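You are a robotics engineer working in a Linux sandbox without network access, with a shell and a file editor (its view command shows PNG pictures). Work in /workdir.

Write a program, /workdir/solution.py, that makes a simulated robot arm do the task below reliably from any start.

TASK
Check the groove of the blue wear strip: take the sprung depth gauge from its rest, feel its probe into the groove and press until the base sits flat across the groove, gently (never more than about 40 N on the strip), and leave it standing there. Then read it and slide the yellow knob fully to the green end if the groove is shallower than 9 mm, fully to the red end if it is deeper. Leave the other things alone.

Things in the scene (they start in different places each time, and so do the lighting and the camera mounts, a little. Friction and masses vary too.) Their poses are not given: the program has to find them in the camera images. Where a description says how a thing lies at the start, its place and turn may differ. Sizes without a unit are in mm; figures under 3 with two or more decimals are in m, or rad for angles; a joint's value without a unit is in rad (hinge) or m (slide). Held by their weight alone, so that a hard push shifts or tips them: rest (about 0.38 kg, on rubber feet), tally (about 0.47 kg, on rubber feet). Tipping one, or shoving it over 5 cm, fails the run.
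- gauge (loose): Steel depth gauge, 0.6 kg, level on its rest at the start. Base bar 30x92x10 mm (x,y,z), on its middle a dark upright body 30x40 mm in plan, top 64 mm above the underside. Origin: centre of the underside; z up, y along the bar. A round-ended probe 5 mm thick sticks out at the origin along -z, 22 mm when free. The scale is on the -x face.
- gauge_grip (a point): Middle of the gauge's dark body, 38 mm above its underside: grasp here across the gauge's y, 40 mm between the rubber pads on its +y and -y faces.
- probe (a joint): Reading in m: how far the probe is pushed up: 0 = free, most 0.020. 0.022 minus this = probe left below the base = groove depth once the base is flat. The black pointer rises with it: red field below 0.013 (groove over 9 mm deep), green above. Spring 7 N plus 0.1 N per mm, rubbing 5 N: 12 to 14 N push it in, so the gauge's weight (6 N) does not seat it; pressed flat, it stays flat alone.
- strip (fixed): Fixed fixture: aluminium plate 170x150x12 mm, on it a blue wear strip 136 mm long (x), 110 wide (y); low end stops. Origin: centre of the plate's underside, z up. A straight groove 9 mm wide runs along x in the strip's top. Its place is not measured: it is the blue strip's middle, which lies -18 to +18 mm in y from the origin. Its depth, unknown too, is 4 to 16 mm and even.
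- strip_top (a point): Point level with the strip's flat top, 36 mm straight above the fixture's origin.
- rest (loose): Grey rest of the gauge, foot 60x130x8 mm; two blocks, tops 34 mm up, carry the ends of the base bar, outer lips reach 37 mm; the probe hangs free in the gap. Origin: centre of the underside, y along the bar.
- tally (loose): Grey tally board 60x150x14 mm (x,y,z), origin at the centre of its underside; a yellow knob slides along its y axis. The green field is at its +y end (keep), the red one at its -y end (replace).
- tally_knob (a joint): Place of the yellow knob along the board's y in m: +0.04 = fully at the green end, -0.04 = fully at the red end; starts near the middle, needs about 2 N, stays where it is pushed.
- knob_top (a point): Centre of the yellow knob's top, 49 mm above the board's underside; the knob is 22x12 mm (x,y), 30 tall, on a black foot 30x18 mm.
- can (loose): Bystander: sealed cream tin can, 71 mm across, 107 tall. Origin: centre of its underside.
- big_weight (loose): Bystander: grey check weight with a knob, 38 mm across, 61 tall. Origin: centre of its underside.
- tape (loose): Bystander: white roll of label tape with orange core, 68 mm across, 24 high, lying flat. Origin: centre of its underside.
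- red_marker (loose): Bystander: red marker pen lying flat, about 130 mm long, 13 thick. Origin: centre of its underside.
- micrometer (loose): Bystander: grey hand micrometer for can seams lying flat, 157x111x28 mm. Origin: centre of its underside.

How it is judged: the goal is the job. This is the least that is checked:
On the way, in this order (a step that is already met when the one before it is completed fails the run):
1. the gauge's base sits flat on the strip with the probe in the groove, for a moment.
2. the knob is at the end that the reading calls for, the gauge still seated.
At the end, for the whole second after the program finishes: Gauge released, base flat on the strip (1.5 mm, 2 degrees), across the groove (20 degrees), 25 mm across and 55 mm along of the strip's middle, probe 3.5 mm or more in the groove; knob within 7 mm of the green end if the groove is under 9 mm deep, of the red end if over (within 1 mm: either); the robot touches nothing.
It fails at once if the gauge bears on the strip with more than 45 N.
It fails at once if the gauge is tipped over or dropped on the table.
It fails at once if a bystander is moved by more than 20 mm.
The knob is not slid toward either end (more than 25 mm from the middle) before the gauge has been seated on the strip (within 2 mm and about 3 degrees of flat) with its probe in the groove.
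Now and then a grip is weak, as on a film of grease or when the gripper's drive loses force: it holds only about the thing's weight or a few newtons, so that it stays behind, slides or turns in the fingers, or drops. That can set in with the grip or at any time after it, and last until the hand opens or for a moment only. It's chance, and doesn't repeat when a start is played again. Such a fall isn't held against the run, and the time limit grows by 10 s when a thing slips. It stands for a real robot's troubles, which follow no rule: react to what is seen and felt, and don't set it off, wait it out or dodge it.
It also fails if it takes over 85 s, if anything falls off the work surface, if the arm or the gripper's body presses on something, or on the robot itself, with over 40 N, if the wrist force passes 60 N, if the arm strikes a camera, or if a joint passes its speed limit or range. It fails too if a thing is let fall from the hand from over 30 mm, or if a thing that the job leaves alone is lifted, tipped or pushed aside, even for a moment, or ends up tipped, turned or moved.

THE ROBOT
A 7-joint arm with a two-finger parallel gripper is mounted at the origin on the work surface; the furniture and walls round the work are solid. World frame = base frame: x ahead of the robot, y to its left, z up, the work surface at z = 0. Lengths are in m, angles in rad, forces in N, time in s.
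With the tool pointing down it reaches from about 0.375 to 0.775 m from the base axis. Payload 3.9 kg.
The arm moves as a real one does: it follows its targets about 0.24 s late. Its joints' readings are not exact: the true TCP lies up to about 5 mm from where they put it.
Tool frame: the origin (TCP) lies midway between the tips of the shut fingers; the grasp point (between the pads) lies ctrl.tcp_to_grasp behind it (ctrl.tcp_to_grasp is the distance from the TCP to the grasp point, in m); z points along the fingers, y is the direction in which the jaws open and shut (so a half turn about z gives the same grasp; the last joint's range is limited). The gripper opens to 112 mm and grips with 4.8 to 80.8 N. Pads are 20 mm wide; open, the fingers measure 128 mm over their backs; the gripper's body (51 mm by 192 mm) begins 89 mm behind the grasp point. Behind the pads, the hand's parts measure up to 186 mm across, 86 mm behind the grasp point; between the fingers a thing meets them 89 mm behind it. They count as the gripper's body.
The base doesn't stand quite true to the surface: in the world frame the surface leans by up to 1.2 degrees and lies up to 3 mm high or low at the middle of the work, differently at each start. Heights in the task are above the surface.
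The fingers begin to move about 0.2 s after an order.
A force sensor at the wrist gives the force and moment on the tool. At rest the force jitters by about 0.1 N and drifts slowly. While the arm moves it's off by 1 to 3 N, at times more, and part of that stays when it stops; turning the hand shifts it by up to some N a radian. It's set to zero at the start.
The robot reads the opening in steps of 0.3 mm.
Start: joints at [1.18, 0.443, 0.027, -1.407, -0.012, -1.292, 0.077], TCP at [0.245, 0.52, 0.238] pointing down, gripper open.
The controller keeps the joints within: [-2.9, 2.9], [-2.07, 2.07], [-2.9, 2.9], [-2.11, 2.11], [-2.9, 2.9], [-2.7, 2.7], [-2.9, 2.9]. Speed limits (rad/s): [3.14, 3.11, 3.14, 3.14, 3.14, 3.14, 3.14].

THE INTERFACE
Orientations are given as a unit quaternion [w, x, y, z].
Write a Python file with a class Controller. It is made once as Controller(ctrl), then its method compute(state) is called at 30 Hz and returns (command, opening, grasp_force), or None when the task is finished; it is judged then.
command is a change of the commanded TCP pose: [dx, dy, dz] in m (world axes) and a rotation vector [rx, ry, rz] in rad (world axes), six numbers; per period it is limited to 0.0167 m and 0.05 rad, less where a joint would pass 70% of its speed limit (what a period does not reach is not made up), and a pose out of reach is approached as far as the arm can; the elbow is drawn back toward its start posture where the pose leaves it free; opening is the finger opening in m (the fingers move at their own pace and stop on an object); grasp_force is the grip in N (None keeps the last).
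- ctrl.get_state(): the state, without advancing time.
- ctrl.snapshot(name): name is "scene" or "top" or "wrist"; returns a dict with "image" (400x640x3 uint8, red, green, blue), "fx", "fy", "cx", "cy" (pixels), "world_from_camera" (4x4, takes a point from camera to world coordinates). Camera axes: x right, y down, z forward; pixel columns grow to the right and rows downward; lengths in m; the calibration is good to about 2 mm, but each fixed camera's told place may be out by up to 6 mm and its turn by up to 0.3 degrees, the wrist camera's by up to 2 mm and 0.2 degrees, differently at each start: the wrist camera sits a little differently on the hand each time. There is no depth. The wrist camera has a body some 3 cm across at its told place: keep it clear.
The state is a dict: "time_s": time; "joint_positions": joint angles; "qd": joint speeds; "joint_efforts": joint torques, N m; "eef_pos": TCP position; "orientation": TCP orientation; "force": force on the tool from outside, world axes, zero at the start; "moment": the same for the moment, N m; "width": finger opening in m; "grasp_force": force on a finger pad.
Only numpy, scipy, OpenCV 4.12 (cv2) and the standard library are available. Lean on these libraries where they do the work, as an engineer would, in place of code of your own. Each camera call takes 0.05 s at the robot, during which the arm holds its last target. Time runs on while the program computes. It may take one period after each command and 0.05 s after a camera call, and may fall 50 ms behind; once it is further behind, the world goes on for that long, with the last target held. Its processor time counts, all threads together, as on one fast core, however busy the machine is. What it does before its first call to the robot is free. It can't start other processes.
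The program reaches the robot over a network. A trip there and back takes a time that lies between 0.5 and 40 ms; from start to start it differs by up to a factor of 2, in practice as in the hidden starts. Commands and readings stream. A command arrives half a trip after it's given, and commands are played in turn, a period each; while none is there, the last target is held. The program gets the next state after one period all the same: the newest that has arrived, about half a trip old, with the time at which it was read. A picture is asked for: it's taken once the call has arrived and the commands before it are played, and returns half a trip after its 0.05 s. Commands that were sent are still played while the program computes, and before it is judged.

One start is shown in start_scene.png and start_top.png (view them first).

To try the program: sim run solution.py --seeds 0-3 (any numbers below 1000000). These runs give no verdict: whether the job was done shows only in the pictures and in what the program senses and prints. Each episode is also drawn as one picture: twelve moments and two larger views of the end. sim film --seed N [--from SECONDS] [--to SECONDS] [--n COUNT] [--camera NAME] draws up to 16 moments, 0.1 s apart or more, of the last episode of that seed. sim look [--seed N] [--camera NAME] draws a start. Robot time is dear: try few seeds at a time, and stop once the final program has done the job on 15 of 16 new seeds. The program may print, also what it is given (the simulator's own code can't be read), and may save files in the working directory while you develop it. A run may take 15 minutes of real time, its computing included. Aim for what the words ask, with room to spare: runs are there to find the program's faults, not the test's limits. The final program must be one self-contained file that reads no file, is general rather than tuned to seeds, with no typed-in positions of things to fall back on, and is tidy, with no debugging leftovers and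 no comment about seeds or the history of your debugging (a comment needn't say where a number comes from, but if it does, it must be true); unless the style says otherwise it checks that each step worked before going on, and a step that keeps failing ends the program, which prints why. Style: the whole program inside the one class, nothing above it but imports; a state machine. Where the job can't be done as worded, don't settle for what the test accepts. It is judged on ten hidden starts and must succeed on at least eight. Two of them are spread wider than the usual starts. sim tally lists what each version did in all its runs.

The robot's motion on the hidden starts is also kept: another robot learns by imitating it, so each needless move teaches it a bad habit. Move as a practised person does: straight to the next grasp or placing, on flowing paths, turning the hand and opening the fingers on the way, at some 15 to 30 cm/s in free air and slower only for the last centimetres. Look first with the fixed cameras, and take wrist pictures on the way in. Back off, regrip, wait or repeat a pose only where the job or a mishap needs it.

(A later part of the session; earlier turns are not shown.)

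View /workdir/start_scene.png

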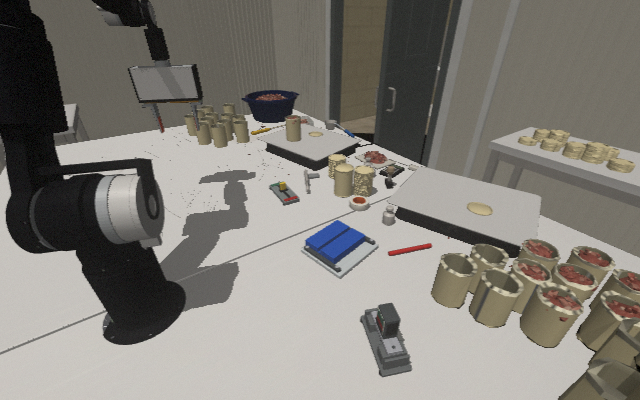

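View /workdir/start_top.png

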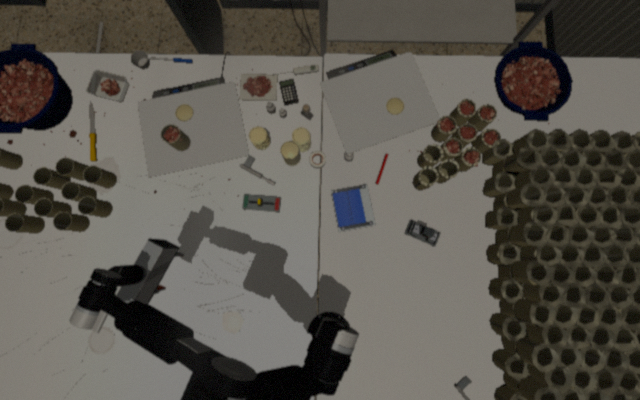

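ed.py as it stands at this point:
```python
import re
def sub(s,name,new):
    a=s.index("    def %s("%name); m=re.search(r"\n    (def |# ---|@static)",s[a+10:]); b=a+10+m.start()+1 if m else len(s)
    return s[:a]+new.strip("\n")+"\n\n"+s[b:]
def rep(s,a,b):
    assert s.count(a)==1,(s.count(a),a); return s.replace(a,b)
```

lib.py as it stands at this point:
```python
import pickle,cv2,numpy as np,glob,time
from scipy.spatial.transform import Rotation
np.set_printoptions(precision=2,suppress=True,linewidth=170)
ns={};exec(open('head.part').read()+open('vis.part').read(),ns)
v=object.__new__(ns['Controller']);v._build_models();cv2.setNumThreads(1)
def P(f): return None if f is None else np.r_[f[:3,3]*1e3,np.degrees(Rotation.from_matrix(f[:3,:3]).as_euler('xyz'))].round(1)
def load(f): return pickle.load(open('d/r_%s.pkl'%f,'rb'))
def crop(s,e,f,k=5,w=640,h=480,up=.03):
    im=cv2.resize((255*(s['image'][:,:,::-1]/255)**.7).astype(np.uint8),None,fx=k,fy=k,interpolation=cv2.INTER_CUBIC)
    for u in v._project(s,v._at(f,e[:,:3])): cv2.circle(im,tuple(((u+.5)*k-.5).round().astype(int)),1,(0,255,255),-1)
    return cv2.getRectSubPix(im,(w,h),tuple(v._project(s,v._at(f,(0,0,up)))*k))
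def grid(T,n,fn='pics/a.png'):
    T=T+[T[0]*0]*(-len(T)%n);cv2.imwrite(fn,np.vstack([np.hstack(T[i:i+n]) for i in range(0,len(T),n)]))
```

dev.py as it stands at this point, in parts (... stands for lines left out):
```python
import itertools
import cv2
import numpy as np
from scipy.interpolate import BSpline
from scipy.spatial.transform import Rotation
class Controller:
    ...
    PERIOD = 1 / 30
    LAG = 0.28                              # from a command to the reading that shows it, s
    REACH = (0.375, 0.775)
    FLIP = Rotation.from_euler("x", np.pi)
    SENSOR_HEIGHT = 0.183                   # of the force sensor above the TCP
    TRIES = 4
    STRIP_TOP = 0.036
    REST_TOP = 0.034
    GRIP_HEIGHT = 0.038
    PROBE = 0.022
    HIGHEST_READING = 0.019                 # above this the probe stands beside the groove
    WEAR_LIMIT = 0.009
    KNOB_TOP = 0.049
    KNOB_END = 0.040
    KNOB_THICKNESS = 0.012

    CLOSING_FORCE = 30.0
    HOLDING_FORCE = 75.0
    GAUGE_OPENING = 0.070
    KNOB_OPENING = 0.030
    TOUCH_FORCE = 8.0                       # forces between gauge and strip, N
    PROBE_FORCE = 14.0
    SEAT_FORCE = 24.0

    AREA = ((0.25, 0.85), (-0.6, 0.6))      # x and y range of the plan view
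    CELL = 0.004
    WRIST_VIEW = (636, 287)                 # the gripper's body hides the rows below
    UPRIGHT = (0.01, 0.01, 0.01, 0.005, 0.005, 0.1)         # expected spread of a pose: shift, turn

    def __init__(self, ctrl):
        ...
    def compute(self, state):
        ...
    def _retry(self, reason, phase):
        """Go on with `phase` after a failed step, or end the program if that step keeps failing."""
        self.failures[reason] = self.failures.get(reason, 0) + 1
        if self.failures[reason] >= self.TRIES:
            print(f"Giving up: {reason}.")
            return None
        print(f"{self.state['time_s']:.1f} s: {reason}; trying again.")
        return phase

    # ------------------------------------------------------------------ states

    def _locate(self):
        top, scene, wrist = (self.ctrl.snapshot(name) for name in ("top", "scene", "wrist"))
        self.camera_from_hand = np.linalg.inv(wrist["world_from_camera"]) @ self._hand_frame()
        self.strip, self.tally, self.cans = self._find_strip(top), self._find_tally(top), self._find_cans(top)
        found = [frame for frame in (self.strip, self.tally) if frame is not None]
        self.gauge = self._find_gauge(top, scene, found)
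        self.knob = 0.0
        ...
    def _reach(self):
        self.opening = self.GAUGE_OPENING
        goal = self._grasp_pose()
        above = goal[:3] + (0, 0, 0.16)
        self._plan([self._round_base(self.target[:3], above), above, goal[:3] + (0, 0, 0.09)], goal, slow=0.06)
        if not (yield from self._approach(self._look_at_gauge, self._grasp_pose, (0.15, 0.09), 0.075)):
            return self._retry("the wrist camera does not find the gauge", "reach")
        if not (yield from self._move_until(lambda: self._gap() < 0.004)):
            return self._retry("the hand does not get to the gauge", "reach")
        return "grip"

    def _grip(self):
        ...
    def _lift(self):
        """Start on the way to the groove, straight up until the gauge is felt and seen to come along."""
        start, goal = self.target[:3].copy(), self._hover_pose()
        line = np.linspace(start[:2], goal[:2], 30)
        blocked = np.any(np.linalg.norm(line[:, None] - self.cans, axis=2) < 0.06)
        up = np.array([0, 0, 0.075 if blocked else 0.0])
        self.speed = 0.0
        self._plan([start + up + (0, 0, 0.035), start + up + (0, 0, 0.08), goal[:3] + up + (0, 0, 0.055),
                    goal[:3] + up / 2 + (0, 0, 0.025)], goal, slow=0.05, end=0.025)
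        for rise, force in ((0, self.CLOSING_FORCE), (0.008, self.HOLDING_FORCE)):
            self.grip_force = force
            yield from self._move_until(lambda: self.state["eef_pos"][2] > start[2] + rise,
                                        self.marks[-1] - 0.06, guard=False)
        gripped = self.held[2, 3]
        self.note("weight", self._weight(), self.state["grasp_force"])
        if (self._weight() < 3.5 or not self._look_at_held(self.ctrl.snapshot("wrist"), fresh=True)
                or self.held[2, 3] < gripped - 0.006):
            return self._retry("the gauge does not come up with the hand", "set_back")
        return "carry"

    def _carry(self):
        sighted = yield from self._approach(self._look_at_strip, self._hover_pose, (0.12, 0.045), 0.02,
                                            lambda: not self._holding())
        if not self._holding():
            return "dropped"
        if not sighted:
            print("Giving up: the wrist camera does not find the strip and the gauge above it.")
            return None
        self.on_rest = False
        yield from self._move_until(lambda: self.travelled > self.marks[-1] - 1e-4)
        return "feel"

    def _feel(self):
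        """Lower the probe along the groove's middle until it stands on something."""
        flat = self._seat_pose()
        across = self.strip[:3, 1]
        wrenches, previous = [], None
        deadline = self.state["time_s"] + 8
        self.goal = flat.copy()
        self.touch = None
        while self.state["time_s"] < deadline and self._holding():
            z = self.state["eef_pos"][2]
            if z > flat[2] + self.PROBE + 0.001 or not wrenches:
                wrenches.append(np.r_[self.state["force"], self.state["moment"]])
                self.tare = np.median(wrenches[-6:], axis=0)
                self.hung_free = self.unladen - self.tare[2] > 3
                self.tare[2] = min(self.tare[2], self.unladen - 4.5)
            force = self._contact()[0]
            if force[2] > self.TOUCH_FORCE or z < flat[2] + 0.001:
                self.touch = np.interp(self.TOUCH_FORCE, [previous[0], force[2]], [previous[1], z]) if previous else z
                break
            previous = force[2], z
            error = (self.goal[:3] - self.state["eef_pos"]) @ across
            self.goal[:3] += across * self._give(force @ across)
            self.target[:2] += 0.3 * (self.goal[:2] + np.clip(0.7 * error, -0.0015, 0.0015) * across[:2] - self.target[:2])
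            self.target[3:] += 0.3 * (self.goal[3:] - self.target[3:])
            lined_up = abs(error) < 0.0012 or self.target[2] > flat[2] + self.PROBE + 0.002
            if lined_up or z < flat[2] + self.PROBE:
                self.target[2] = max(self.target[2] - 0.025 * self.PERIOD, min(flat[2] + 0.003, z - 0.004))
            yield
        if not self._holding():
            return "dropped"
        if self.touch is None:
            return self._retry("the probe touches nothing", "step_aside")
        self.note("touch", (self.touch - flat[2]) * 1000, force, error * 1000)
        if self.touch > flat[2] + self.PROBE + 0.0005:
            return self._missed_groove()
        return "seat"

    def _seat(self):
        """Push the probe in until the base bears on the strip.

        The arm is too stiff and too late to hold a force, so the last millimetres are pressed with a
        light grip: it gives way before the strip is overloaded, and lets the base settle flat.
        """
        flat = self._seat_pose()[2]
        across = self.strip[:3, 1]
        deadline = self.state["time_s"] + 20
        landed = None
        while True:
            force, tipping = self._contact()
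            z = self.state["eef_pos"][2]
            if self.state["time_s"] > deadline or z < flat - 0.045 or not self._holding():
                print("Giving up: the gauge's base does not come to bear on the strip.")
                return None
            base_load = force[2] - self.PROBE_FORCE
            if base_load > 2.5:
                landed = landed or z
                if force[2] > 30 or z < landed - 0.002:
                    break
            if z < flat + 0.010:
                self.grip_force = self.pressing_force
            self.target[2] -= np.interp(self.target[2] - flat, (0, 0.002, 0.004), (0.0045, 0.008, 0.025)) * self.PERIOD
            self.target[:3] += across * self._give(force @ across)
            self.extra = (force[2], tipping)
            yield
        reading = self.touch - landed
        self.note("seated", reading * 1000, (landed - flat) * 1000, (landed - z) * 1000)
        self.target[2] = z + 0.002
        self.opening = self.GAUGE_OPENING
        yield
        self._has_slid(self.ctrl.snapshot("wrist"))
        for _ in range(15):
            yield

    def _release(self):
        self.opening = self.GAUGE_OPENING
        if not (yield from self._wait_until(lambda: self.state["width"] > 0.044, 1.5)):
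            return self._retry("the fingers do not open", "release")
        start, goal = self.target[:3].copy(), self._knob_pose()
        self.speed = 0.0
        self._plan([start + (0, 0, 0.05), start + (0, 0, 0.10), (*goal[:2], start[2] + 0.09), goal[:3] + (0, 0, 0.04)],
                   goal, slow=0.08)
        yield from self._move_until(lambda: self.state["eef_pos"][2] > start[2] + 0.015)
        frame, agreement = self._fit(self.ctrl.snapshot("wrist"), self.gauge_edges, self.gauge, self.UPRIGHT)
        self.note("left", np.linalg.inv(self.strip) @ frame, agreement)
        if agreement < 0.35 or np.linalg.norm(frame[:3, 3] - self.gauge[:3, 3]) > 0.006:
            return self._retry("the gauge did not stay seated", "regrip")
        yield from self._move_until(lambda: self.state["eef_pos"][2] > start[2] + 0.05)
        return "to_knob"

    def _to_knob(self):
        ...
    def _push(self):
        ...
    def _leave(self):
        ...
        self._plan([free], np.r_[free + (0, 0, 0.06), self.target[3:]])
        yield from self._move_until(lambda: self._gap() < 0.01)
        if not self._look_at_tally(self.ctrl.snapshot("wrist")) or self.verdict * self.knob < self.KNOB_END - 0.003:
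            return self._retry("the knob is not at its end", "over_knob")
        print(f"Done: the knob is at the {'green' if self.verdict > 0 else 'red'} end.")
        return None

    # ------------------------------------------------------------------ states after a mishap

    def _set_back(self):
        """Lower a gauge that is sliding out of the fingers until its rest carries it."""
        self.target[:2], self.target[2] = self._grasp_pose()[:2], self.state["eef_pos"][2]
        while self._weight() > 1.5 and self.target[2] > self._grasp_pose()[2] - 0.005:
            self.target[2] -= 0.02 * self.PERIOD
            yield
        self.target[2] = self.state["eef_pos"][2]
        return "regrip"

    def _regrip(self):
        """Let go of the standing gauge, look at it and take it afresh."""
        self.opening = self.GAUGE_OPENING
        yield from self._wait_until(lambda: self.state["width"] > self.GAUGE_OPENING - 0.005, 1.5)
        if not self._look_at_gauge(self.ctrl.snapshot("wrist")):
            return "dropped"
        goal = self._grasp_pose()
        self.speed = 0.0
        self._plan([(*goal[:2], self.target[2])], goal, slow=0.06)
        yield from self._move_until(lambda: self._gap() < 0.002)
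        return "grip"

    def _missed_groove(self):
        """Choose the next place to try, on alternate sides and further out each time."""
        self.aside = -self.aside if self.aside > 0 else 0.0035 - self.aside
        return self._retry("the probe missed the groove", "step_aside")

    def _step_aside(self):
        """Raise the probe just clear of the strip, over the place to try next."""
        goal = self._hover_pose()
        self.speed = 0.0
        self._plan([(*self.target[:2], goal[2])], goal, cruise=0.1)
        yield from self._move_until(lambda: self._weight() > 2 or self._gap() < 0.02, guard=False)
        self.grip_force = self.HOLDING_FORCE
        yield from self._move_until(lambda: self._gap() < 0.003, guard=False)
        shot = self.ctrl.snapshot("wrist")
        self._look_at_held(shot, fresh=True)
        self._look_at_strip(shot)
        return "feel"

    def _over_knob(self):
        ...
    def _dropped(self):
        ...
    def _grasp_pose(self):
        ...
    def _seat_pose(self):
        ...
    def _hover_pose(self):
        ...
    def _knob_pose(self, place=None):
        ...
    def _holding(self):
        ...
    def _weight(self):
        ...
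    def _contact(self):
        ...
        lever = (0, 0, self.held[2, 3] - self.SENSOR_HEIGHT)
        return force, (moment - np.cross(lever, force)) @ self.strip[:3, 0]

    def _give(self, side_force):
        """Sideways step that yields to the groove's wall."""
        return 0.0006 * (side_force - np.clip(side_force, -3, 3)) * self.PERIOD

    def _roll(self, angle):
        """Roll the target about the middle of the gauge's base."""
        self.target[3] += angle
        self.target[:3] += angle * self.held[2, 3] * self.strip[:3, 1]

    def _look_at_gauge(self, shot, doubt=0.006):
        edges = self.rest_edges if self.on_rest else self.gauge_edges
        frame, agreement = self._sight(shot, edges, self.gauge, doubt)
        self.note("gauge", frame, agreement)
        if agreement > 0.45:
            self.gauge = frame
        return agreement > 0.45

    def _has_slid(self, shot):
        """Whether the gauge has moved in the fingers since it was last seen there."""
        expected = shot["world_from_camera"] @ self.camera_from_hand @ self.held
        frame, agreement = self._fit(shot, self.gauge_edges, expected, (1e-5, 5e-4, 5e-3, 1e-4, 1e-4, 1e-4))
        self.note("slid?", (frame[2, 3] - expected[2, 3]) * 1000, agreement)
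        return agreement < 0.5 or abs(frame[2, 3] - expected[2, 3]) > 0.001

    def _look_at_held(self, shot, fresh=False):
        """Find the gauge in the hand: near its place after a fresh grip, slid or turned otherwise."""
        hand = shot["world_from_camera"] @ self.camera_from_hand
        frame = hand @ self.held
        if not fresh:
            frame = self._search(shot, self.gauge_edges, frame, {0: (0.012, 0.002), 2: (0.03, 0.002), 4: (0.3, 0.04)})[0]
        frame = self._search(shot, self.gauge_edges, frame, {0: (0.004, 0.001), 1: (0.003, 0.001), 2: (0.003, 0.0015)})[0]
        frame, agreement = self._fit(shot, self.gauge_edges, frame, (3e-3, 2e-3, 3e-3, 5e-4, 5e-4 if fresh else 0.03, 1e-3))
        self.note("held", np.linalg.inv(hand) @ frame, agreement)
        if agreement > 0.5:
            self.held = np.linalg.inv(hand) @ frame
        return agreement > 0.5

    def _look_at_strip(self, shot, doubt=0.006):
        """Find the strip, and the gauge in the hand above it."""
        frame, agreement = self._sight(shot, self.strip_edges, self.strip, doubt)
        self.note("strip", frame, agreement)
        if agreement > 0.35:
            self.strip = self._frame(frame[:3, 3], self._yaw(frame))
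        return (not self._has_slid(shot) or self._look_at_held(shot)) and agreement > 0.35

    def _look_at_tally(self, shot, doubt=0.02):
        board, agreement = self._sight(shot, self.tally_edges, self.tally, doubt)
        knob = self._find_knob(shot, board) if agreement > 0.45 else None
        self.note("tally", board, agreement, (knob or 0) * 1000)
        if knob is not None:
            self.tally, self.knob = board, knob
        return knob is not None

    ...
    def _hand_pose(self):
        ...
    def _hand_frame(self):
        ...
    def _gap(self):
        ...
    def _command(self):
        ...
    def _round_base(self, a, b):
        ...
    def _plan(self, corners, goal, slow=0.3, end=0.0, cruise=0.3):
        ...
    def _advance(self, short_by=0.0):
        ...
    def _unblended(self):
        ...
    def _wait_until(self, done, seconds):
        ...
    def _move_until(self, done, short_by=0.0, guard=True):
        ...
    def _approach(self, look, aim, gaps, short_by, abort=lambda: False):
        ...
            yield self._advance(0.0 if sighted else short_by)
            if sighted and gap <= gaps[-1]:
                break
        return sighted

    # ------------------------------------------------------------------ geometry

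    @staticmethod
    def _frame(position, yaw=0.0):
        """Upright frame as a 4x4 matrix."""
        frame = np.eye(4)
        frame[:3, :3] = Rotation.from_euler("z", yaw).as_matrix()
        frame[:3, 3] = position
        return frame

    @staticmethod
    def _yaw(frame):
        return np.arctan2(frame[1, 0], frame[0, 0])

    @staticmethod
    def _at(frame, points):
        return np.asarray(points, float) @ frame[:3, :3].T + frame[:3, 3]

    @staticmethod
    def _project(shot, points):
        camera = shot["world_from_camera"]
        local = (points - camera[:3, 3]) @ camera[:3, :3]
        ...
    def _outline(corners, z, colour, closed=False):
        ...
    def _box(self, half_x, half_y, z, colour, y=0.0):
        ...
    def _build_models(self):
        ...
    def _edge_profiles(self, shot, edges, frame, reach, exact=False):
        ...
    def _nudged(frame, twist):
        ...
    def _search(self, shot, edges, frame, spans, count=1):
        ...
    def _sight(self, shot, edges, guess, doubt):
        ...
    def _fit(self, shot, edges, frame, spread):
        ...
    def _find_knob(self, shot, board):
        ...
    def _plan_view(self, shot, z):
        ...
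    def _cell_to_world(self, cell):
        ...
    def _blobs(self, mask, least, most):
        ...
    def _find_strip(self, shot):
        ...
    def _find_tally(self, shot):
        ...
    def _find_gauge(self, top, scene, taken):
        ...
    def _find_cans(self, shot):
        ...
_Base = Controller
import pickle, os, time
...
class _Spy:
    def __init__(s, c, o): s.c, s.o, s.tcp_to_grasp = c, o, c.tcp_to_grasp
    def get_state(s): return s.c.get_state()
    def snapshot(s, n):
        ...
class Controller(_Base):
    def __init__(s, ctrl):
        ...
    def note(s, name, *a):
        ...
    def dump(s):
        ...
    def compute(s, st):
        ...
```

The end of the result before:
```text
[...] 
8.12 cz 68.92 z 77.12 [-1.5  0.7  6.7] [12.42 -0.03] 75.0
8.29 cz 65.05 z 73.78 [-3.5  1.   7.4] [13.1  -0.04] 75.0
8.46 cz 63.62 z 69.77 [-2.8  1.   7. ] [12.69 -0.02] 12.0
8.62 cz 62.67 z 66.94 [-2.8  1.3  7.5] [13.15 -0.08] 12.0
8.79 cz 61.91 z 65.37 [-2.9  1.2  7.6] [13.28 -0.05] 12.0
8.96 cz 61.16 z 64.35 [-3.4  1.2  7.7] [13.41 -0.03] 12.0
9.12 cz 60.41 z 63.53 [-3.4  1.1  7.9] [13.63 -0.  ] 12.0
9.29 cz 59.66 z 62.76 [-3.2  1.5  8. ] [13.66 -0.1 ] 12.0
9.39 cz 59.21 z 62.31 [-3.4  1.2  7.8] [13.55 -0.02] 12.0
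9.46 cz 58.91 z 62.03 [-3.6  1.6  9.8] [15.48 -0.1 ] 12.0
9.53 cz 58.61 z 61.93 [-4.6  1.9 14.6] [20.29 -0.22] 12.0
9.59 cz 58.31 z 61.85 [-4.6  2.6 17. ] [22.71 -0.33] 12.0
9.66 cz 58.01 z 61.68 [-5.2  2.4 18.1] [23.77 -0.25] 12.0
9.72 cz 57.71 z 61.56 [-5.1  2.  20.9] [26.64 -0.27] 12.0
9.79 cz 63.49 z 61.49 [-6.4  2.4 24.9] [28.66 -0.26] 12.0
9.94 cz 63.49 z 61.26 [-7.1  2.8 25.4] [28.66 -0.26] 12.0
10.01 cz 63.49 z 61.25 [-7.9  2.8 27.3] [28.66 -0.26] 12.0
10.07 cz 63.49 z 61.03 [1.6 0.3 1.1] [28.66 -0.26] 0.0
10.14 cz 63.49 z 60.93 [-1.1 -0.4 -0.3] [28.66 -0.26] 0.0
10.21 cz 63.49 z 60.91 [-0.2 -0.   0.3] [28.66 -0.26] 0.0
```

```bash
cd /workdir; python3 - <<'E'
from ed import *
s=open('head.part').read()
s=sub(s,'_seat','''
    def _seat(self):
        """Push the probe in until the base lies flat, and take the reading.

        The arm is too stiff and too late to hold a force. The light grip does it instead: it gives way
        before the strip is overloaded, and lets the base settle on both its ends.
        """
        flat = self._seat_pose()[2]
        across = self.strip[:3, 1]
        deadline = self.state["time_s"] + 20
        landed = None
        while True:
            force, tipping = self._contact()
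            z = self.state["eef_pos"][2]
            if self.state["time_s"] > deadline or z < flat - 0.045 or not self._holding():
                return self._give_up("the gauge's base does not come to bear on the strip")
            base_load = force[2] - self.PROBE_FORCE
            slid_down = z < flat - 0.006
            if base_load > 2.5:
                landed = landed or z
                level = base_load > 6 and abs(tipping) < 0.018 * base_load
                if level or slid_down or z < landed - 0.0008 or force[2] > self.MOST_FORCE:
                    break
            speed = np.interp(self.target[2] - flat, (-0.012, -0.008, 0, 0.003), (0.004, 0.006, 0.006, 0.025))
            self.target[2] -= speed * self.PERIOD
            self.target[:3] += across * self._give(force @ across)
            self.extra = (force[2], tipping)
            yield
        settling = min(landed - z, 0.001)
        reading = self.touch - landed + settling / 2
        self.note("seated", reading * 1000, (landed - flat) * 1000, (landed - z) * 1000, tipping)
        self.target[2] = z + (0.006 if slid_down else 0.002)
        missed = reading > self.HIGHEST_READING and not slid_down
        if not missed:
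            self.opening = self.GAUGE_OPENING
        self.gauge = self._hand_frame() @ self.held
        self.gauge[2, 3] = self.strip[2, 3]
        yield
        if missed:
            return self._missed_groove()
        if slid_down or not self.hung_free or self._has_slid(self.ctrl.snapshot("wrist"), settling + 0.0003):
            return self._retry("the gauge slid in the fingers, which spoils the reading", "regrip")
        depth = self.PROBE - reading
        self.verdict = 1 if depth < self.WEAR_LIMIT else -1
        print(f"Reading {1000 * reading:.1f} mm: the groove is {1000 * depth:.1f} mm deep.")
        return "release"
''')
s=sub(s,'_has_slid','''
    def _has_slid(self, shot, foreseen=0.0):
        """Whether the gauge has moved in the fingers since it was last seen there, other than up by `foreseen`."""
        expected = shot["world_from_camera"] @ self.camera_from_hand @ self.held @ self._frame((0, 0, foreseen))
        frame, agreement = self._fit(shot, self.gauge_edges, expected, (1e-5, 5e-4, 5e-3, 1e-4, 1e-4, 1e-4))
        self.note("slid?", (frame[2, 3] - expected[2, 3]) * 1000, agreement)
        return agreement < 0.5 or abs(frame[2, 3] - expected[2, 3]) > 0.0012
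''')
s=sub(s,'_look_at_held','''
    def _look_at_held(self, shot, fresh=False):
        """Find the gauge in the hand: near its place after a fresh grip, otherwise slid and perhaps turned."""
        hand = shot["world_from_camera"] @ self.camera_from_hand
        starts = [self.held]
        if not fresh:
            pivot = self._frame((0, 0, self.ctrl.tcp_to_grasp))
            starts = [pivot @ self._nudged(np.eye(4), (0, 0, -drop, 0, turn, 0)) @ np.linalg.inv(pivot) @ self.held
                      for drop in (0, 0.01, 0.02) for turn in (0, -0.1, 0.1)]
        spans = {0: (0.004 if fresh else 0.002, 0.001), 1: (0.003 if fresh else 0, 0.001), 2: (0.006, 0.001)}
        best, score = None, 0.5
        for i, start in enumerate(starts):
            turned = i % 3 > 0
            frame = self._search(shot, self.gauge_edges, hand @ start, spans)[0]
            frame, agreement = self._fit(shot, self.gauge_edges, frame, (2e-3, 2e-3, 3e-3, 5e-4, 0.03 if turned else 5e-4, 1e-3))
            if agreement - 0.08 * turned > score:
                best, score = np.linalg.inv(hand) @ frame, agreement - 0.08 * turned
            if score > 0.75:
                break
        self.note("held", best if best is not None else 0, score)
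        if best is not None:
            self.held = best
        return best is not None
''')
a=s.index("    def _roll(");b=s.index("    def _look_at_gauge");s=s[:a]+s[b:]
s=rep(s,"    SEAT_FORCE = 24.0\n","    MOST_FORCE = 30.0\n")
s=rep(s,"    HOLDING_FORCE = 75.0\n","    HOLDING_FORCE = 75.0\n    PRESSING_FORCE = 11.0\n")
s=rep(s,"        self.touch = None\n","        self.touch = None\n        self.grip_force = self.PRESSING_FORCE\n")
s=rep(s,'''        goal = self._hover_pose()
        self.speed = 0.0
        self._plan([(*self.target[:2], goal[2])], goal, cruise=0.1)''','''        goal = self._hover_pose()
        self.speed, self.grip_force = 0.0, self.CLOSING_FORCE
        self._plan([(*self.target[:2], goal[2])], goal, cruise=0.1)''')
s=rep(s,'''        if self.failures[reason] >= self.TRIES:
            print(f"Giving up: {reason}.")
            return None
''','''        if self.failures[reason] >= self.TRIES:
            return self._give_up(reason)
''')
s=rep(s,'''    # ------------------------------------------------------------------ states

''','''    @staticmethod
    def _give_up(reason):
        print(f"Giving up: {reason}.")

    # ------------------------------------------------------------------ states

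''')
s=rep(s,'''            print("Giving up: the wrist camera does not find the strip and the gauge above it.")
            return None''','''            return self._give_up("the wrist camera does not find the strip and the gauge above it")''')
s=rep(s,"np.linalg.norm(frame[:3, 3] - self.gauge[:3, 3]) > 0.006","np.linalg.norm(frame[:3, 3] - self.gauge[:3, 3]) > 0.008")
open('head.part','w').write(s)
E
python3 - <<'E'
from lib import *
import types
v.note=lambda n,*a:print('   ',n,P(a[0]) if np.ndim(a[0]) else a[0],round(a[1],2));v.ctrl=types.SimpleNamespace(tcp_to_grasp=.0115)
log,shots,notes=load('87196')
print([round(l[0]['grasp_force']) for l in log if 3.8<l[0]['time_s']<5],np.array([l[0]['force'][2] for l in log if 3.8<l[0]['time_s']<5]).round(0))
v.state=log[0][0];v.camera_from_hand=np.linalg.inv(shots[2][3]['world_from_camera'])@v._hand_frame()
H=[x for x in notes if x[0]=='held']
for x in H[1:3]:
    v.held=H[0][4][0];t=time.time();v._look_at_held(shots[x[3]][3]);print(time.time()-t)
print('synthetic: believed pose wrong')
for f in ('85102','98130','26959','76590'):
    log,shots,notes=load(f);v.state=log[0][0];v.camera_from_hand=np.linalg.inv(shots[2][3]['world_from_camera'])@v._hand_frame()
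    h=[x for x in notes if x[0]=='held'][0][4][0];print(P(h))
    for x in [x for x in notes if x[0]=='strip'][:2]:
        for tw in ((0,0,.013,0,0,0),(-.004,0,.004,0,.1,0)):
            v.held=v._nudged(h,np.array(tw));v._look_at_held(shots[x[3]][3])
E
```

```text
[75, 75, 75, 75, 75, 75, 75, 75, 75, 75, 75, 75, 75, 75, 75, 75, 75, 75, 48, 75, 75, 75, 75, 75, 75, 75, 75, 75, 75, 75, 75] [ -8.  -5.  -5.  -5.  -4.  -5.  -6.  -6.  -5.  -5.  -6.  -6.  -5.  -4.  -5.  -5.  -5.  -6.  -4. -12.  -4.  -7.  -7.  -7.  -7.  -5.  -6.  -8.  -6.  -6.  -6.]
    held [ -0.1  -0.1 -29.3   0.   -0.    0. ] 0.77
0.011351823806762695
    held [  0.3   0.  -28.5   0.   -0.    0. ] 0.71
0.04622173309326172
synthetic: believed pose wrong
[  1.8   2.4 -19.4   0.   -0.    0. ]
    held [  1.3   2.4 -20.3   0.   -0.    0. ] 0.83
    held [  1.3   2.4 -21.5   0.   -0.7   0. ] 0.71
    held [  1.6   2.2 -19.8   0.   -0.    0. ] 0.69
    held [  1.9   2.3 -19.6   0.   -0.3   0. ] 0.6
[  1.1   1.2 -26.2   0.   -0.    0. ]
    held [  1.4   1.1 -25.5   0.   -0.    0. ] 0.81
    held [  0.9   1.  -27.6   0.   -0.8   0. ] 0.77
    held [  0.9   0.9 -26.8   0.   -0.    0. ] 0.84
    held [  1.1   0.8 -27.8   0.   -1.1   0. ] 0.74
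[ -0.1  -0.7 -27.6  -0.   -0.    0. ]
    held [  0.3  -0.7 -26.8  -0.    0.    0. ] 0.79
    held [ -0.3  -0.7 -28.2   0.   -0.2   0. ] 0.72
    held [  0.1  -0.8 -27.1  -0.   -0.    0. ] 0.76
    held [ -0.2  -0.8 -28.1  -0.   -0.2  -0. ] 0.69
[ -0.5  -0.3 -25.4  -0.   -0.    0. ]
    held [  0.1  -0.  -23.5  -0.   -0.   -0. ] 0.82
    held [ -1.9  -0.7 -26.2  -0.    5.7  -0. ] 0.76
    held [ -0.2   0.  -24.2  -0.   -0.    0. ] 0.74
    held [ -0.4  -0.3 -26.5  -0.   -1.5  -0. ] 0.69
```

```bash
cd /workdir; python3 - <<'E'
from ed import *
s=open('head.part').read()
s=rep(s,"level = base_load > 6 and abs(tipping) < 0.018 * base_load","level = self.trusted and base_load > 6 and abs(tipping) < 0.018 * base_load")
s=rep(s,"z < landed - 0.0008 or","z < landed - (0.0008 if self.trusted else 0.003) or")
s=rep(s,"self.hung_free = self.unladen - self.tare[2] > 3","self.trusted = self.unladen - self.tare[2] > 3 and abs(flat[4]) < np.radians(2)")
s=rep(s,"not self.hung_free","not self.trusted")
s=rep(s,'''the wrist camera does not find the gauge", "reach")''','''the wrist camera does not find the gauge", "over_gauge")''')
s=rep(s,'''the hand does not get to the gauge", "reach")''','''the hand does not get to the gauge", "over_gauge")''')
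s=sub(s,'_regrip','''
    def _regrip(self):
        """Let go of the standing gauge and look at it, to take it afresh."""
        self.opening, self.grip_force = self.GAUGE_OPENING, self.CLOSING_FORCE
        yield from self._wait_until(lambda: self.state["width"] > self.GAUGE_OPENING - 0.01, 1.5)
        return "astride" if self._look_at_gauge(self.ctrl.snapshot("wrist")) else "over_gauge"

    def _over_gauge(self):
        """Look for the gauge from above, where the fingers do not hide it."""
        self.opening, self.speed = self.GAUGE_OPENING, 0.0
        goal = self._grasp_pose() + (0, 0, 0.09, 0, 0, 0)
        self._plan([(*self.target[:2], goal[2])], goal)
        yield from self._move_until(lambda: self._gap() < 0.01, guard=False)
        if not self._look_at_gauge(self.ctrl.snapshot("wrist"), 0.025):
            return self._retry("the gauge is not standing where it was left", "over_gauge")
        return "astride"

    def _astride(self):
        goal = self._grasp_pose()
        self.speed = 0.0
        self._plan([(*goal[:2], self.target[2])], goal, slow=0.06)
        if not (yield from self._move_until(lambda: self._gap() < 0.003)):
            return self._retry("the hand does not get to the gauge", "over_gauge")
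        return "grip"
''')
open('head.part','w').write(s)
E
cat head.part vis.part hook.part > dev.py; sim run dev.py --seeds 17-28 | grep -v "drawn\|carry slid? -\?0\.[0-5]\|printed\|to_knob\|weight\|pushed"| sed 's/peaks.*limit)//'
```

```text
seed 17: ran (13.81 s)
  : {'wrist_N': 22.54, 'joint_speed': 0.26}
    1.82 reach gauge [409.  199.6  36.6   0.1  -0.    6.2] 0.83
    2.23 reach gauge [408.8 201.1  38.3   0.2   0.    6.3] 0.81
    3.83 lift held [  0.9   1.  -25.4   0.   -0.    0. ] 0.84
    4.76 carry strip [529.6  10.5  38.5   0.3   0.1  11.7] 0.86
    5.30 carry strip [528.6  11.3  37.5  -0.    0.   11.9] 0.57
    6.77 feel touch 6.56 [-1.79  0.51 11.48] -0.12
    7.73 seat seated 6.16 0.85 0.91 0.38
    7.77 seat slid? 1.1 0.87
    Reading 6.2 mm: the groove is 15.8 mm deep.
    8.47 release left [ 0.9 -0.7 -0.7 -0.  -0.1 -0.5] 0.79
    12.43 leave tally [ 458.3 -244.3    1.8    0.1    0.2   20.6] 0.74 -38.75
    Done: the knob is at the red end.
    /workdir/d/r_1067.pkl
seed 18: ran (25.14 s)
  : {'wrist_N': 31.14, 'joint_speed': 0.32}
    1.91 reach gauge [364.4 327.9  55.6   0.2  -0.2 -18.8] 0.75
    2.22 reach gauge [362.9 327.   48.6   0.4  -0.4 -19.1] 0.8
    3.96 lift held [ -3.2   0.4 -35.2   0.   -0.    0. ] 0.72
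    4.0 s: the gauge does not come up with the hand; trying again.
    5.24 regrip gauge [361.1 329.8  41.2   0.4  -0.4 -19.1] 0.64
    6.92 lift held [  0.    0.4 -34.6   0.   -0.   -0. ] 0.76
    6.9 s: the gauge does not come up with the hand; trying again.
    8.16 regrip gauge [363.5 331.2  41.9   0.5  -0.6 -19.2] 0.74
    9.73 lift held [ -1.8   0.1 -32.7   0.   -0.    0. ] 0.83
    11.28 carry strip [496.3 -43.9  39.9   0.   -0.1  -3. ] 0.71
    11.28 carry slid? 0.89 0.6
    11.79 carry strip [495.2 -42.6  38.8   0.    0.   -2.9] 0.61
    11.79 carry slid? 1.23 0.49
    11.79 carry held [ -1.3  -0.1 -33.8  -0.   -2.9   0. ] 0.55
    12.97 feel touch 15.33 [-0.22  0.29 11.27] -0.12
    14.93 seat seated 16.72 -0.9 3.08 0.05
    15.0 s: the gauge slid in the fingers, which spoils the reading; trying again.
    15.37 regrip gauge [498.1 -42.1  38.8   0.1  -0.2  -4. ] 0.6
    16.61 step_aside held [  0.7   0.3 -32.3  -0.   -0.   -0. ] 0.63
    16.61 step_aside strip [495.4 -42.2  40.4  -0.    0.3  -2.6] 0.78
    16.61 step_aside slid? -0.16 0.65
    17.52 feel touch 15.66 [-1.39  1.35 12.03] 0.32
    18.72 seat seated 16.62 -0.94 0.04 0.1
    18.75 seat slid? -0.04 0.77
    Reading 16.6 mm: the groove is 5.4 mm deep.
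    19.46 release left [ 1.4 -0.1 -0.3 -0.1 -0.2 -0.1] 0.76
    23.76 leave tally [ 310.5 -359.7    2.2    0.1    0.1  -23.5] 0.7 40.97
    Done: the knob is at the green end.
    /workdir/d/r_57246.pkl
seed 19: ran (17.66 s)
  : {'wrist_N': 29.24, 'joint_speed': 0.29}
    1.73 reach gauge [447.5 299.6  45.1   0.1  -0.1   3. ] 0.81
    2.08 reach gauge [446.2 299.7  40.2   0.2  -0.3   2.8] 0.81
    3.74 lift held [ -1.    1.6 -28.    0.   -0.    0. ] 0.77
    5.24 carry strip [551.2 -77.8  38.9  -0.3  -0.2 -12.7] 0.82
    5.78 carry strip [550.  -75.6  33.6  -0.   -0.  -12.5] 0.57
    7.12 feel touch 13.42 [-1.12  0.54 12.4 ] -0.29
    7.98 seat seated 11.25 2.61 0.86 0.33
    8.02 seat slid? 1.42 0.76
    8.0 s: the gauge slid in the fingers, which spoils the reading; trying again.
    8.43 regrip gauge [551.5 -75.3  36.6   0.   -0.2 -12.2] 0.67
    9.62 step_aside held [  0.3   1.6 -31.7  -0.   -0.    0. ] 0.82
    9.62 step_aside strip [549.7 -74.6  36.2   0.    0.2 -12.3] 0.75
    9.62 step_aside slid? -0.03 0.82
    10.66 feel touch 10.24 [-0.43  1.05 12.59] -0.19
    11.56 seat seated 10.49 -0.24 0.02 0.05
    11.59 seat slid? -0.31 0.88
    Reading 10.5 mm: the groove is 11.5 mm deep.
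    12.30 release left [ 1.4 -0.   0.8  0.   0.   0.1] 0.82
    16.27 leave tally [ 496.1 -266.4    1.2    0.1    0.1   -0.6] 0.71 -39.69
    Done: the knob is at the red end.
    /workdir/d/r_75328.pkl
seed 20: ran (17.33 s)
  : {'wrist_N': 32.22, 'joint_speed': 0.21}
    1.70 reach gauge [355.6 224.7  31.1  -0.1  -0.1  26.7] 0.75
    2.11 reach gauge [355.4 225.7  31.3  -0.3  -0.3  26.7] 0.71
    3.67 lift held [  1.    0.5 -24.8  -0.   -0.   -0. ] 0.58
    5.12 carry strip [525.  -97.6  40.1   0.1   0.    0.8] 0.85
    5.65 carry strip [524.1 -97.3  39.4  -0.   -0.    0.9] 0.57
    6.76 feel touch 16.35 [-0.8   1.37 12.4 ] -0.17
    6.99 seat seated 4.98 11.37 0.0 0.02
    7.03 seat slid? -8.41 0.56
    7.0 s: the gauge slid in the fingers, which spoils the reading; trying again.
    7.42 regrip gauge [526.3 -96.1  46.   -0.1  -0.1  -0.9] 0.66
    9.27 step_aside held [ -2.7   0.2 -31.9  -0.   -0.   -0. ] 0.58
    9.27 step_aside strip [524.7 -97.2  40.8  -0.    0.3   1.3] 0.75
    9.27 step_aside slid? -0.15 0.61
    10.37 feel touch 5.45 [-0.75  0.23  9.46] -0.18
    11.23 seat seated 5.32 0.21 0.17 -0.09
    11.27 seat slid? 0.54 0.57
    Reading 5.3 mm: the groove is 16.7 mm deep.
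    11.97 release left [ 2.6 -0.8 -1.7 -0.1 -0.3 -1.8] 0.76
    15.95 leave tally [ 421.6 -294.     7.     0.     0.   -21.2] 0.68 -38.87
    Done: the knob is at the red end.
    /workdir/d/r_99581.pkl
seed 21: ran (15.09 s)
  : {'wrist_N': 15.83, 'joint_speed': 0.46}
    2.06 reach gauge [521.  319.8  33.5  -0.2  -0.1 -18.7] 0.66
    2.48 reach gauge [520.7 320.7  33.5  -0.3  -0.1 -18.9] 0.72
    4.03 lift held [  0.    0.2 -24.5  -0.   -0.   -0. ] 0.82
    5.67 carry strip [ 592.5 -109.5   41.2    0.1    0.2  -11.3] 0.88
    6.21 carry strip [ 591.6 -109.4   37.5   -0.     0.   -11.5] 0.56
    7.72 feel touch 7.19 [-1.12  0.63 12.31] -0.14
    8.68 seat seated 7.35 -0.14 0.05 -0.04
    8.72 seat slid? 0.09 0.84
    Reading 7.4 mm: the groove is 14.6 mm deep.
    9.43 release left [ 2.  -0.7  0.  -0.1 -0.2 -0.1] 0.54
    13.71 leave tally [ 378.2 -231.4   10.1    0.    -0.    24.9] 0.72 -39.44
    Done: the knob is at the red end.
    /workdir/d/r_35122.pkl
seed 22: ran (14.16 s)
  : {'wrist_N': 19.09, 'joint_speed': 0.16}
    1.71 reach gauge [509.1 350.3  31.6  -0.   -0.2  35.8] 0.73
    2.08 reach gauge [508.7 350.6  30.3  -0.   -0.4  35.7] 0.76
    3.69 lift held [  0.1   0.1 -25.7  -0.   -0.    0. ] 0.88
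    5.14 carry strip [515.2 -25.3  36.6   0.1   0.1   4.7] 0.68
    5.72 carry strip [513.7 -24.8  33.2   0.    0.    4.8] 0.56
    7.22 feel touch 7.42 [-1.    0.44 10.08] -0.22
    7.89 seat seated 6.66 0.79 0.07 -0.11
    7.92 seat slid? -0.26 0.97
    Reading 6.7 mm: the groove is 15.3 mm deep.
    8.64 release left [ 1.2 -0.6 -0.3 -0.1  0.1  0.2] 0.83
    12.78 leave tally [ 449.7 -276.8    3.2   -0.     0.1  -26.4] 0.7 -39.05
    Done: the knob is at the red end.
    /workdir/d/r_24399.pkl
seed 23: ran (18.59 s)
  : {'wrist_N': 23.37, 'joint_speed': 0.38}
    3.21 reach gauge [ 527.1 -186.9   40.2   -0.    -0.   -20.5] 0.86
    3.62 reach gauge [ 527.7 -186.4   40.5   -0.1    0.   -20.6] 0.89
    5.19 lift held [  2.2   0.2 -23.2  -0.   -0.   -0. ] 0.91
    6.28 carry strip [495.4  63.8  37.8  -0.    0.1  -1. ] 0.61
    6.82 carry strip [496.1  63.   40.2  -0.    0.1  -1. ] 0.67
    8.39 feel touch 6.4 [-1.29  0.23 12.4 ] -0.4
    9.29 seat seated 6.29 0.36 0.51 -0.15
    9.32 seat slid? -0.22 0.87
    Reading 6.3 mm: the groove is 15.7 mm deep.
    10.03 release left [ 1.1 -0.3  0.2 -0.1 -0.4 -0. ] 0.83
    14.21 leave tally [514.2 267.7   5.8  -0.1  -0.2 -24. ] 0.68 -36.61
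    14.2 s: the knob is not at its end; trying again.
    17.21 leave tally [513.3 265.5   6.   -0.1  -0.3 -24. ] 0.7 -38.47
    Done: the knob is at the red end.
    /workdir/d/r_83419.pkl
seed 24: ran (16.61 s)
  : {'wrist_N': 22.09, 'joint_speed': 0.24}
    3.39 reach gauge [ 392.3 -294.6   25.6    0.1   -0.2  -26.1] 0.76
    3.89 reach gauge [ 393.1 -293.4   27.1    0.1   -0.1  -25.7] 0.69
    5.42 lift held [  2.1   2.2 -25.1   0.   -0.    0. ] 0.88
    6.39 carry strip [ 553.5 -134.2   33.5   -0.1   -0.     0.6] 0.88
    6.89 carry strip [ 553.9 -135.1   33.4    0.    -0.1    0.4] 0.6
    8.69 feel touch 9.27 [-0.95  1.03 10.36] -0.49
    9.99 seat seated 10.0 -0.25 0.95 0.24
    10.03 seat slid? 1.03 0.74
    Reading 10.0 mm: the groove is 12.0 mm deep.
    10.72 release left [ 1.7 -0.4 -0.4 -0.1 -0.3  0.1] 0.78
    15.23 leave tally [537.1 238.8   8.5   0.    0.1   2.2] 0.7 -40.03
    Done: the knob is at the red end.
    /workdir/d/r_91009.pkl
seed 25: ran (16.03 s)
  : {'wrist_N': 15.96, 'joint_speed': 0.41}
    3.56 reach gauge [ 446.5 -320.8   34.9    0.1    0.1   25.6] 0.73
    4.00 reach gauge [ 447.3 -320.    36.5    0.1    0.1   25.7] 0.74
    5.58 lift held [  1.2   1.7 -24.1   0.   -0.    0. ] 0.88
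    6.80 carry strip [497.9 -27.8  37.5  -0.2   0.3  -3.4] 0.87
    7.38 carry strip [499.6 -28.1  36.7   0.    0.1  -3.4] 0.65
    8.76 feel touch 14.66 [-1.45  0.87 12.5 ] -0.19
    9.79 seat seated 14.59 0.19 0.22 -0.11
    9.82 seat slid? 0.28 0.83
    Reading 14.6 mm: the groove is 7.4 mm deep.
    10.54 release left [ 1.7 -0.1 -0.6 -0.  -0.   0.6] 0.77
    14.65 leave tally [415.  188.8   6.5  -0.    0.2  16.7] 0.75 40.48
    Done: the knob is at the green end.
    /workdir/d/r_14063.pkl
seed 26: ran (19.71 s)
  : {'wrist_N': 19.88, 'joint_speed': 0.35}
    2.31 reach gauge [566.2 214.7  44.8   0.2  -0.3 -29.7] 0.71
    2.72 reach gauge [565.1 215.9  39.    0.2  -0.4 -29.6] 0.72
    4.33 lift held [ -2.8   0.9 -30.5  -0.   -0.    0. ] 0.86
    4.3 s: the gauge does not come up with the hand; trying again.
    4.97 regrip gauge [567.5 218.5  29.7   0.   -0.4 -29.2] 0.7
    6.85 lift held [  0.9   0.8 -24.1  -0.   -0.    0. ] 0.92
    8.03 carry strip [442.1 -57.   38.   -0.    0.  -12.4] 0.63
    8.61 carry strip [441.7 -55.7  33.2  -0.    0.  -12.4] 0.56
    9.65 feel touch 18.11 [-0.79  1.66 12.87] 0.63
    10.62 seat seated 16.7 1.56 0.31 -0.19
    10.65 seat slid? 0.56 0.94
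    Reading 16.7 mm: the groove is 5.3 mm deep.
    11.37 release left [ 1.1 -0.7  3.4 -0.1 -0.3 -0.5] 0.8
    15.47 leave tally [ 388.4 -293.6    5.5    0.1    0.1    2.1] 0.7 36.92
    15.5 s: the knob is not at its end; trying again.
    18.32 leave tally [ 387.4 -291.5    5.7    0.1    0.3    2. ] 0.7 40.41
    Done: the knob is at the green end.
    /workdir/d/r_93884.pkl
seed 27: ran (15.34 s)
  : {'wrist_N': 21.62, 'joint_speed': 0.3}
    3.08 reach gauge [ 396.4 -183.8   30.1    0.1   -0.    10.7] 0.92
    3.56 reach gauge [ 396.8 -182.5   30.6    0.1   -0.    11. ] 0.89
    5.13 lift held [  1.5  -0.8 -25.3  -0.   -0.    0. ] 0.81
    6.44 carry strip [547.5 110.5  38.5  -0.1   0.   -4.5] 0.88
    6.98 carry strip [548.6 109.7  38.7   0.    0.   -4.7] 0.69
    8.36 feel touch 10.15 [-0.44  0.33  8.5 ] -0.2
    8.99 seat seated 8.76 1.41 0.05 0.12
    9.03 seat slid? 0.36 0.83
    Reading 8.8 mm: the groove is 13.2 mm deep.
    9.73 release left [ 0.9 -0.2 -0.   0.1 -0.2 -0. ] 0.78
    13.96 leave tally [390.6 311.7   7.4   0.    0.2   9.3] 0.7 -39.44
    Done: the knob is at the red end.
    /workdir/d/r_80093.pkl
seed 28: ran (15.92 s)
  : {'wrist_N': 19.92, 'joint_speed': 0.52}
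    3.54 reach gauge [ 442.9 -325.3   34.5    0.    -0.    30.3] 0.81
    4.02 reach gauge [ 443.2 -324.8   35.1   -0.1   -0.    30.7] 0.75
    5.60 lift held [  1.2   1.3 -24.9  -0.   -0.   -0. ] 0.88
    6.81 carry strip [432.3 -37.8  37.   -0.1   0.1 -12.9] 0.77
    7.36 carry strip [433.7 -38.4  37.    0.    0.1 -13.1] 0.66
    8.83 feel touch 11.4 [-0.81  1.27 12.33] -0.26
    9.63 seat seated 11.68 -0.28 0.0 0.05
    9.67 seat slid? -0.26 0.97
    Reading 11.7 mm: the groove is 10.3 mm deep.
    10.38 release left [ 0.9 -0.5 -1.1  0.  -0.1 -0. ] 0.83
    14.54 leave tally [499.4 185.8   6.2  -0.    0.1  11.7] 0.72 -39.15
    Done: the knob is at the red end.
    /workdir/d/r_66149.pkl
12 run
```

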